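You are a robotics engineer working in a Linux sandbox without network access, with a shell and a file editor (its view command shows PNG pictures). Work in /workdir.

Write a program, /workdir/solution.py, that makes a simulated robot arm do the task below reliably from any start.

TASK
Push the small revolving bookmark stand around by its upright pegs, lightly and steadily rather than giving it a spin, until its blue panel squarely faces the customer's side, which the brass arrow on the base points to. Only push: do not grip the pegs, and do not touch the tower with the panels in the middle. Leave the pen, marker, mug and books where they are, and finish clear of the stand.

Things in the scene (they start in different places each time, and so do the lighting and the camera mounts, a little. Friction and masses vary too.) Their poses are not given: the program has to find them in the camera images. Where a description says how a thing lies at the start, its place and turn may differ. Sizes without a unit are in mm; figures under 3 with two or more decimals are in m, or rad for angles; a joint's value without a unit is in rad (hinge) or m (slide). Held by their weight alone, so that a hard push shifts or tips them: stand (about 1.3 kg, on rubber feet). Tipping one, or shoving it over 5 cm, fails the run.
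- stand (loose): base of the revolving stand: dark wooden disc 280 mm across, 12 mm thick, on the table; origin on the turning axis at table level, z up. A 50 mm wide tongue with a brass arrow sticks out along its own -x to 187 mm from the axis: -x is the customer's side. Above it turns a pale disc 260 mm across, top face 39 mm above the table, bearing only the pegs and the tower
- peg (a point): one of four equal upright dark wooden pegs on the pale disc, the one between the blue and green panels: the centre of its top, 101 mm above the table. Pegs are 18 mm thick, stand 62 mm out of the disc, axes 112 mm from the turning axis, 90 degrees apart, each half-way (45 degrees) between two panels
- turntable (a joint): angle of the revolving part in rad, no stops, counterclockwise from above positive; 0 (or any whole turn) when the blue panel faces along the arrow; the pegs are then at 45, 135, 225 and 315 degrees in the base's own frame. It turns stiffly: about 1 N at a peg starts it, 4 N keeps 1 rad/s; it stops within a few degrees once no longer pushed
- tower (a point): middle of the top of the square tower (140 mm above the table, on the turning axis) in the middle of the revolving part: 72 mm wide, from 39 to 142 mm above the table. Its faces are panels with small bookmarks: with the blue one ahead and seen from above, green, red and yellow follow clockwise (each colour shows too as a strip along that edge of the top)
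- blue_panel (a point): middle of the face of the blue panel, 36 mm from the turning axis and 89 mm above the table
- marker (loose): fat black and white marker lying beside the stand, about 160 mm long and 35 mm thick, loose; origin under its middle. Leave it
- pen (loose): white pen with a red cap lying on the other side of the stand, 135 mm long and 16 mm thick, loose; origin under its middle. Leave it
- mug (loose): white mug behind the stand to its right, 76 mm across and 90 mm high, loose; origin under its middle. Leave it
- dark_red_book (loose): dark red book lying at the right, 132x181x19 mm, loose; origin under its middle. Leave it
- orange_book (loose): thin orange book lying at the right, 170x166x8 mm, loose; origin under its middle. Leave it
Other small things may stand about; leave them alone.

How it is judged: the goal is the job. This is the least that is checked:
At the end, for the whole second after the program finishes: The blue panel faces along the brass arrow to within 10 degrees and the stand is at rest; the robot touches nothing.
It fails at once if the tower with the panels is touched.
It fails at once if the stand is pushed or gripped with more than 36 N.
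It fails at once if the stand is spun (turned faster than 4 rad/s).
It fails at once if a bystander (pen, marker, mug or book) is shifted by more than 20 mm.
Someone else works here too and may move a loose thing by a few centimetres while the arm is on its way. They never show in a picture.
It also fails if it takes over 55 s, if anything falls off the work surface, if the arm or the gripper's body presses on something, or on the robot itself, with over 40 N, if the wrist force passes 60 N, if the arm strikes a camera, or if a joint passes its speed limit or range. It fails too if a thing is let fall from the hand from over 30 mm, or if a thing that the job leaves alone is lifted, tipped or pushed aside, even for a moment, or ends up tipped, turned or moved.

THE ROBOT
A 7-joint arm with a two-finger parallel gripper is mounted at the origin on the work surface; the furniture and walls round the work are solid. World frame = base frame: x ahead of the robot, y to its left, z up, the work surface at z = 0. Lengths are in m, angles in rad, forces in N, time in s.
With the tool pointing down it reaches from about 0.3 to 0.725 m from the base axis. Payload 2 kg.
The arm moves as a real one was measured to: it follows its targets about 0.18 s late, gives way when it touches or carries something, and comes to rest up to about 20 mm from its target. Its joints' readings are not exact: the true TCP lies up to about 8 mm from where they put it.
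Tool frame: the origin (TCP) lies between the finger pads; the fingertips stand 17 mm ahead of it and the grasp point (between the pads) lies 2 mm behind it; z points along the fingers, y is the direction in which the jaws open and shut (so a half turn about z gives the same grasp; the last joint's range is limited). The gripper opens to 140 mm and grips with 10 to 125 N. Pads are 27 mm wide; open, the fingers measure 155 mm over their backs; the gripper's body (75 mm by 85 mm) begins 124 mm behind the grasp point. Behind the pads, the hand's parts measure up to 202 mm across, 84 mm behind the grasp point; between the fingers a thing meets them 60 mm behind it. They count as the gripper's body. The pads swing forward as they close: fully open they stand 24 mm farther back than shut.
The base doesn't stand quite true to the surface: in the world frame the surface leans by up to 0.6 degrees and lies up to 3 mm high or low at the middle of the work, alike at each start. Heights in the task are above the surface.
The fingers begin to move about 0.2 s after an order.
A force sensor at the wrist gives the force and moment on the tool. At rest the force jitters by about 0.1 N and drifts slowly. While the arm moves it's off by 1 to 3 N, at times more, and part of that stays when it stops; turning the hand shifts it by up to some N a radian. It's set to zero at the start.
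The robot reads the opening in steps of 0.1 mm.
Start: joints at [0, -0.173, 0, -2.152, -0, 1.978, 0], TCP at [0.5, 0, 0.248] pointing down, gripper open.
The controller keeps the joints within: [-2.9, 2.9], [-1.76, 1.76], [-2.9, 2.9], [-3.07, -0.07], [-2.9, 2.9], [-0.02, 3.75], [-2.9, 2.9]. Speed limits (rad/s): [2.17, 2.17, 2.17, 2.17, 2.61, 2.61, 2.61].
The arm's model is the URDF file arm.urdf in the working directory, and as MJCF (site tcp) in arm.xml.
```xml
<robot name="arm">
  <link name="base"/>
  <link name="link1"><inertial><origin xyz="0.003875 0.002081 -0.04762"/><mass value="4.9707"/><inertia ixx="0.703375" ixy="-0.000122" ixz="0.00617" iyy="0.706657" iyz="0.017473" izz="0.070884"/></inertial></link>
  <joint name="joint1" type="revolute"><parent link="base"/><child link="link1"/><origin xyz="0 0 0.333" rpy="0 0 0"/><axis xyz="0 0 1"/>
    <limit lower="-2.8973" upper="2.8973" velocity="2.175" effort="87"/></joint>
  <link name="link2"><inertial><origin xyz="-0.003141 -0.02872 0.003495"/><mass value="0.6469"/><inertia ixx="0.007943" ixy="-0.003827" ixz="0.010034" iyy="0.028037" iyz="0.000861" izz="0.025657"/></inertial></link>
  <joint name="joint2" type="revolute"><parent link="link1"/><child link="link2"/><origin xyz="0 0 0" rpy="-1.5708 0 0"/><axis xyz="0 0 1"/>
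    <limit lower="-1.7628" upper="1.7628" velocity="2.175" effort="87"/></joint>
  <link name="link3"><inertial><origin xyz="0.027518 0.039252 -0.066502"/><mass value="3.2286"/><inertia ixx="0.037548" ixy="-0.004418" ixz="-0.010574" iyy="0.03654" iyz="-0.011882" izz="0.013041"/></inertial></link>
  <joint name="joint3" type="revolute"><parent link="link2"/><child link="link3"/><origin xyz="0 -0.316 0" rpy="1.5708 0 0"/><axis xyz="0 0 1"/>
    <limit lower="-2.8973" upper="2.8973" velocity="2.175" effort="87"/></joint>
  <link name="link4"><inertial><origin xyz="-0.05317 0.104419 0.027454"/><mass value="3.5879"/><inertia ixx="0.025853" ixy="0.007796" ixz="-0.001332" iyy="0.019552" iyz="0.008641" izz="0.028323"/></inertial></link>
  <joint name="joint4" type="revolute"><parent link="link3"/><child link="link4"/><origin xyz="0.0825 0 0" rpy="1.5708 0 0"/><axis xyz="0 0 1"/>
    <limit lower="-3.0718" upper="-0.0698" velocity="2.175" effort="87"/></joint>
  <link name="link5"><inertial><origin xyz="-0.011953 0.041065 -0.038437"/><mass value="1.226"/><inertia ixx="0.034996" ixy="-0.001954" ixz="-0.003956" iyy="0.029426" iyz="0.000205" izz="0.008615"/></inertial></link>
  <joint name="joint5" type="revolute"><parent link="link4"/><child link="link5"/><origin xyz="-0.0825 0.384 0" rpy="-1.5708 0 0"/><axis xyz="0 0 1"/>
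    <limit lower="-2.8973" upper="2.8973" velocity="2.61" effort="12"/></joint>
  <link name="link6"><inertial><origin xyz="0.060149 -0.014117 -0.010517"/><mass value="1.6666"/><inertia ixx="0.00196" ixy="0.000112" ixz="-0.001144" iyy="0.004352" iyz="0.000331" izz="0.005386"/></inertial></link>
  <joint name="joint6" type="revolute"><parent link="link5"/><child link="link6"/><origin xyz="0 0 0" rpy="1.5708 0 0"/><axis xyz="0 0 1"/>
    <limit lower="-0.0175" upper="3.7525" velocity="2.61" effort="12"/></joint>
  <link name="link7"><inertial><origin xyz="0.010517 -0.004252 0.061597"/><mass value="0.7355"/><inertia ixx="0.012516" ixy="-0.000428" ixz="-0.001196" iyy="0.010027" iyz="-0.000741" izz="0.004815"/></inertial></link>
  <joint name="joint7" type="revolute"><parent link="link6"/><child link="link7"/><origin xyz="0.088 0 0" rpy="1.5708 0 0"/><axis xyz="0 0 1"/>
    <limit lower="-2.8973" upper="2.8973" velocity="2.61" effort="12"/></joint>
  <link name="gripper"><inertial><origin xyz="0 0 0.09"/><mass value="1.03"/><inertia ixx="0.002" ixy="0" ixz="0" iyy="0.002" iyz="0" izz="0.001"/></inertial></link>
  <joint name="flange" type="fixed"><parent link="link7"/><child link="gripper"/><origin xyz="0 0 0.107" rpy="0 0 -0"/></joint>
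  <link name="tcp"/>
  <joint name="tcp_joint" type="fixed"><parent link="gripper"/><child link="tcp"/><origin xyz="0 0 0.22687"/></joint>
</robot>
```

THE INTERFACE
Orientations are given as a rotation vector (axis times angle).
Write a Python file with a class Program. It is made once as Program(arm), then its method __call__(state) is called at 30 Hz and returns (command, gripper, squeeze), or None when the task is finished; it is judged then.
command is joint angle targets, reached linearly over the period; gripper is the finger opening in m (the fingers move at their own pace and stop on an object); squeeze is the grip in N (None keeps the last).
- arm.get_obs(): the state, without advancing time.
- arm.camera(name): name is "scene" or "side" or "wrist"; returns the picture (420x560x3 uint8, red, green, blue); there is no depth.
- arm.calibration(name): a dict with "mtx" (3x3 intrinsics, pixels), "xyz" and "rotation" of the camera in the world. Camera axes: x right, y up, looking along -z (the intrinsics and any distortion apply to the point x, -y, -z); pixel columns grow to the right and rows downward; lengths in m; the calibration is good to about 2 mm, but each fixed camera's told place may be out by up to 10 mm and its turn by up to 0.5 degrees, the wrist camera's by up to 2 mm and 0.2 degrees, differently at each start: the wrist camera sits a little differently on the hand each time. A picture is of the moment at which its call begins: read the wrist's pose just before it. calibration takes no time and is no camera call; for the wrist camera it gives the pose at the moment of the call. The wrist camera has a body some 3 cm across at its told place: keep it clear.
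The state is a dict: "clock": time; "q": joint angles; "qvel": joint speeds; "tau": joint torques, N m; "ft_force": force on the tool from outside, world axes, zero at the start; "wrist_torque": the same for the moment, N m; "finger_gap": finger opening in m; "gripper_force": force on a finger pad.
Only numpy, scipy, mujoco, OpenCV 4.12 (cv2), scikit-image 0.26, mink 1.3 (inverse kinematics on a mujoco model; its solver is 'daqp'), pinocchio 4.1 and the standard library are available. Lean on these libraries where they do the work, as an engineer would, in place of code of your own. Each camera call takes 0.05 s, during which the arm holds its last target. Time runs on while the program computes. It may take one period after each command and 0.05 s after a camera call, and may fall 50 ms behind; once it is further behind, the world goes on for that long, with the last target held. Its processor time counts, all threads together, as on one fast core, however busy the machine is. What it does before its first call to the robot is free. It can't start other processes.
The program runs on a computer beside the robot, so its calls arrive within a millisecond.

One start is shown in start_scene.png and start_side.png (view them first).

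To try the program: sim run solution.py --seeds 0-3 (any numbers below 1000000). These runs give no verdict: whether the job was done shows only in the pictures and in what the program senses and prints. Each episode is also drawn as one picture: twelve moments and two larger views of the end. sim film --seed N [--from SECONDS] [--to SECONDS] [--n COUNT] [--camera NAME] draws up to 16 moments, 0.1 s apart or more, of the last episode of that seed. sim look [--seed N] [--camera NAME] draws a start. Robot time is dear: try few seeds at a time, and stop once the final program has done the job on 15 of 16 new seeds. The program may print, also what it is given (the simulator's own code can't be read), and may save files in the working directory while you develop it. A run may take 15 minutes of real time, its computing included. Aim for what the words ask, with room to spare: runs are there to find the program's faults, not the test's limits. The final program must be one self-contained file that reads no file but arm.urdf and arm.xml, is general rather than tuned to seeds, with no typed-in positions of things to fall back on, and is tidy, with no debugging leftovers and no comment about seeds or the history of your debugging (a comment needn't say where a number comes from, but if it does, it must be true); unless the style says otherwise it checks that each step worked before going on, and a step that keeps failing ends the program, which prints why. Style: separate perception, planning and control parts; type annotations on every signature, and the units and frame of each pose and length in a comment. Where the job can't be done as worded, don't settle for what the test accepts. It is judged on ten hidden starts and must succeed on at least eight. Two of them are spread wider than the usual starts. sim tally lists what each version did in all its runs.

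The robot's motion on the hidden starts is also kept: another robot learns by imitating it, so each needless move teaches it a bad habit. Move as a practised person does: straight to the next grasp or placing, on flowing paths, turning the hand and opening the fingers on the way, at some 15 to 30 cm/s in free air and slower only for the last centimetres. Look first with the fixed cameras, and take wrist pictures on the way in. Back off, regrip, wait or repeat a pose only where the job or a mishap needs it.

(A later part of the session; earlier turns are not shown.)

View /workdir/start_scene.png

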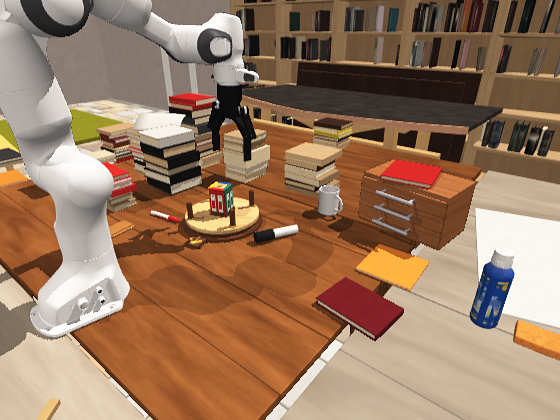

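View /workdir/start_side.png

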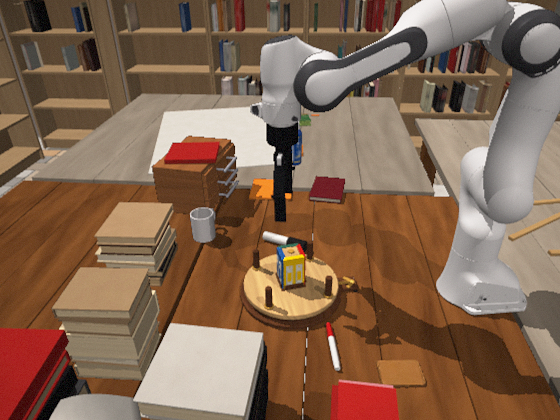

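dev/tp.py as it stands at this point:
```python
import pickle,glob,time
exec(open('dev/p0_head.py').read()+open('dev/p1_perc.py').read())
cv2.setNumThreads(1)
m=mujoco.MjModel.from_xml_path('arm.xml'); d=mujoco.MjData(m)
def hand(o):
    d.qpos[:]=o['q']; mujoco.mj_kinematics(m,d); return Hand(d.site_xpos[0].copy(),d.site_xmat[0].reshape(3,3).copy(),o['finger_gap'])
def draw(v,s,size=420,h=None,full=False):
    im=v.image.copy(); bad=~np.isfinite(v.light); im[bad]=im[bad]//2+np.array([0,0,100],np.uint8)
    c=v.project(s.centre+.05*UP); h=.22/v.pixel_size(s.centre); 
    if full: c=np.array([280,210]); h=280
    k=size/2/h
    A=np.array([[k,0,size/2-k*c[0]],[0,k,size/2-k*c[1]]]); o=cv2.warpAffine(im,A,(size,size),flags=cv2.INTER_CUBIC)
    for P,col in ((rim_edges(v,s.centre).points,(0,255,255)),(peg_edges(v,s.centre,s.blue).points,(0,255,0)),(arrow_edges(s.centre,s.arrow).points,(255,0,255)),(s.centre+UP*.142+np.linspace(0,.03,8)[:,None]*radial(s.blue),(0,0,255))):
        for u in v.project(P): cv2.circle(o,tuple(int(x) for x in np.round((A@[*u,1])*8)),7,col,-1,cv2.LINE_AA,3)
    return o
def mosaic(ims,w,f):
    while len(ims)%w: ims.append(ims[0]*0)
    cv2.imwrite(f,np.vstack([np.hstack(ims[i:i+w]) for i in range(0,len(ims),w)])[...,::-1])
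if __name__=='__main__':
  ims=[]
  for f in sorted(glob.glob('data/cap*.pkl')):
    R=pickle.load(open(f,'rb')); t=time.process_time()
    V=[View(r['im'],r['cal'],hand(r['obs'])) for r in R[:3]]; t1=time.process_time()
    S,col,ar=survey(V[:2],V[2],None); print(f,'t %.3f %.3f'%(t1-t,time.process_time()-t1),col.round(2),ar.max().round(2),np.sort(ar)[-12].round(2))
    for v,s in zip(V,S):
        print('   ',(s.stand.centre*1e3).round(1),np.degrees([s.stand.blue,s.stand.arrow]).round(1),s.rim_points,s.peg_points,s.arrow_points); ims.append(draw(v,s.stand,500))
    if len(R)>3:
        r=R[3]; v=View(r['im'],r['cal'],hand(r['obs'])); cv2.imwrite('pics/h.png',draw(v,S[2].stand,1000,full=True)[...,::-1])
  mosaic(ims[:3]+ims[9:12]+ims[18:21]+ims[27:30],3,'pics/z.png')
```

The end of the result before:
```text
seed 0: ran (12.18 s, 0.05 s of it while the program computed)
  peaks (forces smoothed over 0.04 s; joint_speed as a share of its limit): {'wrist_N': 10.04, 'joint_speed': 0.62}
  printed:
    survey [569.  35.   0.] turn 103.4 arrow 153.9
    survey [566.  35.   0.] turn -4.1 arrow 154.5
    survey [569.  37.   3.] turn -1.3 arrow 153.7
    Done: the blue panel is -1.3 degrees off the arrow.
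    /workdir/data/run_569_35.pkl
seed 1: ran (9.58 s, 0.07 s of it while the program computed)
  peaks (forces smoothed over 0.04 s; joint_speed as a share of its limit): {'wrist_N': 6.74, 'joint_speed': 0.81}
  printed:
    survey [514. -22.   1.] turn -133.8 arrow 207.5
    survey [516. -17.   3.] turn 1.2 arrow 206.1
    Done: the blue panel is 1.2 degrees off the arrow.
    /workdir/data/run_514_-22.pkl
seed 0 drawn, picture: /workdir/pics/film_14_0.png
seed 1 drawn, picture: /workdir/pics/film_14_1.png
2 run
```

```bash
cd /workdir; python -c "import matplotlib; print(matplotlib.__version__)"; cat > dev/an.py <<'E'
import sys,pickle,time
exec(open('solution.py').read()); cv2.setNumThreads(1)
exec('m=mujoco'+open('dev/tp.py').read().split("m=mujoco")[1].split("if __name__")[0])
def plot(t,Y,title,W=900,H=210):
    im=np.full((H,W,3),255,np.uint8); Y=np.array(Y,float).reshape(len(t),-1); lo,hi=np.nanmin(Y),np.nanmax(Y); hi+=1e-9
    X=(t/t[-1]*(W-10)+5)
    for s in range(int(t[-1])+1): x=int(s/t[-1]*(W-10)+5); cv2.line(im,(x,0),(x,H),(225,)*3)
    f=lambda y:H-8-(y-lo)/(hi-lo)*(H-30)
    if lo<0<hi: cv2.line(im,(0,int(f(0))),(W,int(f(0))),(180,)*3)
    for k,col in zip(range(Y.shape[1]),[(220,0,0),(0,160,0),(0,0,230),(200,140,0),(160,0,200),(0,170,170),(0,0,0)]):
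        cv2.polylines(im,[np.int32(np.c_[X,f(Y[:,k])]*8)],False,col,1,cv2.LINE_AA,3)
    cv2.putText(im,'%s [%.3g, %.3g]'%(title,lo,hi),(5,15),0,.5,(0,0,0),1,cv2.LINE_AA); return im
if __name__=='__main__':
  cols=[]
  for f in sys.argv[1:]:
    L=pickle.load(open(f,'rb')); T=L['ticks']; t=np.array([k['st']['clock'] for k in T]); due=np.array([k['due'] for k in T])
    Hs=[hand(k['st']) for k in T]; P=np.array([h.position for h in Hs]); Pr=np.array([k['p'] for k in T])
    Pd=np.array([np.interp(t-ARM_LAG,due,x) for x in Pr.T]).T; c=L['surveys'][-1]['c']
    b=np.arctan2(*(P-c)[:,1::-1].T); e=P-Pd
    F=np.array([k['st']['ft_force'] for k in T]); loc=lambda v:np.c_[(v*radial(b)).sum(1),(v*tangential(b)).sum(1),v[:,2]]
    V=[]
    for k in T:
        d.qpos[:]=k['st']['q']; mujoco.mj_forward(m,d); J=np.zeros((3,7)); mujoco.mj_jacSite(m,d,J,None,0); V.append(np.linalg.norm(J@k['st']['qvel']))
    qr=np.array([k['qref'] for k in T]); q=np.array([k['st']['q'] for k in T]); qd=np.array([np.interp(t-ARM_LAG,due,x) for x in qr.T]).T
    cols.append(np.vstack([plot(t,np.c_[np.linalg.norm((P-c)[:,:2],axis=1),P[:,2],P[:,2]*0+.112]*1e3,'r,z'),plot(t,loc(e)*1e3,'err rad,tan,z mm'),plot(t,loc(F),'F rad,tan,z'),plot(t,V,'speed'),plot(t,q-qd,'q err'),plot(t,[k['trim'] for k in T],'trim'),plot(t,[k['st']['qvel'] for k in T],'qvel')]))
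    print(f)
    for k in L['tracks']:
        o=L['pics'][k['i']]['obs']; p=hand(o).position-k['c']; hb=np.arctan2(p[1],p[0]); lead=wrap(4*(k['b']+np.pi/4-hb))/4
        print('%.2f'%o['clock'],(k['c']*1e3).round(1),'blue %.1f arrow %.1f'%tuple(np.degrees([k['b'],k['a']])),k['n'],'r %.1f z %.0f lead %.1f cpu %.0f'%(1e3*np.hypot(*p[:2]),p[2]*1e3,np.degrees(lead),k['cpu']*1e3))
  cv2.imwrite('pics/plot.png',np.hstack(cols)[...,::-1])
  ims=[draw(View(p['im'],p['cal'],hand(p['obs'])),Stand(k['c'],k['b'],k['a']),480,full=True)[60:-60] for k in L['tracks'][:20] for p in [L['pics'][k['i']]]]
  mosaic(ims,4,'pics/z.png')
E
python dev/an.py data/run_569_35.pkl data/run_514_-22.pkl
```

View /workdir/pics/plot.png

View /workdir/pics/z.png

View /workdir/pics/film_14_0.png

```text
data/run_569_35.pkl
0.43 [568.8  35.1   0.7] blue 50.3 arrow 154.7 (32, 18, 28) r 79.3 z 243 lead -20.8 cpu 52
0.68 [569.2  35.7   0.9] blue 50.5 arrow 154.6 (35, 16, 29) r 77.0 z 237 lead -5.6 cpu 68
0.93 [571.1  37.6   2.5] blue 51.1 arrow 154.6 (31, 20, 29) r 96.1 z 211 lead 26.5 cpu 68
1.18 [571.4  40.1   3.8] blue 51.0 arrow 154.5 (27, 13, 19) r 115.4 z 160 lead 30.8 cpu 68
1.43 [568.2  41.5  16.5] blue 48.7 arrow 154.5 (14, 6, 28) r 115.3 z 95 lead 25.8 cpu 64
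1.88 [568.7  43.1  11.4] blue 50.9 arrow 155.6 (18, 10, 30) r 108.1 z 74 lead 14.7 cpu 64
2.33 [568.9  43.1   8.9] blue 58.6 arrow 156.0 (22, 0, 29) r 106.5 z 80 lead 14.6 cpu 56
2.78 [568.2  42.5   6.4] blue 66.7 arrow 156.1 (24, 6, 29) r 107.9 z 88 lead 9.1 cpu 60
3.23 [567.6  42.3   4.5] blue 82.4 arrow 156.3 (22, 5, 28) r 116.5 z 91 lead 9.0 cpu 52
3.68 [566.3  41.7   4.8] blue 99.0 arrow 156.3 (23, 5, 0) r 116.9 z 91 lead 8.9 cpu 60
4.13 [565.2  40.9   4.3] blue 117.5 arrow 156.3 (21, 5, 0) r 116.0 z 89 lead 9.0 cpu 56
4.58 [564.2  40.    4. ] blue 135.5 arrow 156.3 (19, 5, 0) r 115.4 z 88 lead 9.0 cpu 60
5.03 [564.   39.1   3.6] blue 149.8 arrow 156.3 (21, 5, 0) r 115.3 z 88 lead 9.0 cpu 68
5.48 [564.1  38.5   4.2] blue 157.5 arrow 156.3 (20, 5, 0) r 114.9 z 87 lead 9.1 cpu 60
7.25 [5.662e+02 3.540e+01 3.000e-01] blue 158.6 arrow 154.5 (32, 12, 0) r 107.3 z 220 lead 21.2 cpu 60
7.50 [5.662e+02 3.540e+01 3.000e-01] blue 158.6 arrow 154.5 (30, 13, 0) r 108.3 z 218 lead 22.9 cpu 56
7.75 [5.662e+02 3.620e+01 3.000e-01] blue 158.8 arrow 154.5 (29, 24, 0) r 108.4 z 209 lead 38.9 cpu 56
8.00 [566.5  38.3   0.8] blue 156.6 arrow 154.5 (27, 17, 0) r 113.9 z 171 lead -38.0 cpu 52
8.25 [566.1  41.2   2.1] blue 158.4 arrow 154.5 (21, 3, 0) r 121.6 z 113 lead -29.0 cpu 64
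8.70 [566.4  42.3   3.9] blue 158.6 arrow 156.1 (20, 4, 5) r 114.4 z 78 lead -17.9 cpu 71
9.15 [567.3  42.3   3.3] blue 157.4 arrow 156.2 (20, 6, 27) r 110.9 z 83 lead -10.5 cpu 44
data/run_514_-22.pkl
0.45 [514.3 -21.4   1. ] blue 341.3 arrow 207.6 (44, 23, 28) r 27.3 z 243 lead -11.8 cpu 64
0.70 [514.5 -21.2   0.7] blue 341.5 arrow 207.7 (41, 28, 24) r 22.1 z 240 lead -36.4 cpu 56
0.95 [ 5.136e+02 -2.070e+01 -4.000e-01] blue 341.9 arrow 207.6 (40, 36, 22) r 48.0 z 239 lead -23.2 cpu 60
1.20 [ 5.12e+02 -1.85e+01  1.00e-01] blue 340.4 arrow 207.9 (34, 24, 18) r 96.7 z 218 lead -35.2 cpu 56
1.45 [510.4 -16.2   9.5] blue 342.1 arrow 209.3 (22, 14, 29) r 115.2 z 156 lead -31.9 cpu 60
1.70 [510.3 -14.   10.3] blue 342.9 arrow 209.6 (21, 3, 27) r 118.5 z 100 lead -27.3 cpu 56
2.15 [510.2 -13.2  11.6] blue 342.8 arrow 209.4 (18, 5, 28) r 111.9 z 76 lead -17.8 cpu 72
2.60 [510.  -13.1  14.7] blue 336.8 arrow 209.0 (16, 0, 30) r 110.5 z 81 lead -12.5 cpu 60
3.05 [510.8 -14.2  17. ] blue 341.7 arrow 207.6 (14, 2, 30) r 110.9 z 79 lead 6.2 cpu 60
3.50 [511.7 -13.4  14.8] blue 323.8 arrow 206.8 (15, 1, 28) r 112.5 z 83 lead 5.9 cpu 60
3.95 [512.6 -12.1  13.5] blue 308.1 arrow 206.4 (17, 1, 28) r 116.1 z 86 lead 5.9 cpu 64
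4.40 [514.  -11.6  10.1] blue 295.5 arrow 206.5 (17, 0, 26) r 123.4 z 93 lead 7.5 cpu 64
4.85 [515.2 -11.8   7.4] blue 248.2 arrow 206.7 (19, 0, 24) r 121.2 z 94 lead -22.1 cpu 56
5.30 [515.1 -12.2   6.4] blue 280.2 arrow 207.1 (20, 0, 5) r 115.0 z 88 lead 28.4 cpu 56
5.75 [515.1 -12.8   5.3] blue 239.2 arrow 206.7 (23, 0, 0) r 114.7 z 88 lead 6.1 cpu 52
6.20 [514.8 -13.6   3.2] blue 223.3 arrow 206.7 (24, 1, 0) r 115.0 z 89 lead 3.9 cpu 64
6.65 [514.6 -13.8   2.9] blue 217.8 arrow 206.7 (24, 1, 0) r 114.9 z 88 lead 4.0 cpu 36
Traceback (most recent call last):
  File "<string>", line 1, in <module>
    import matplotlib; print(matplotlib.__version__)
    ^^^^^^^^^^^^^^^^^
ModuleNotFoundError: No module named 'matplotlib'
```

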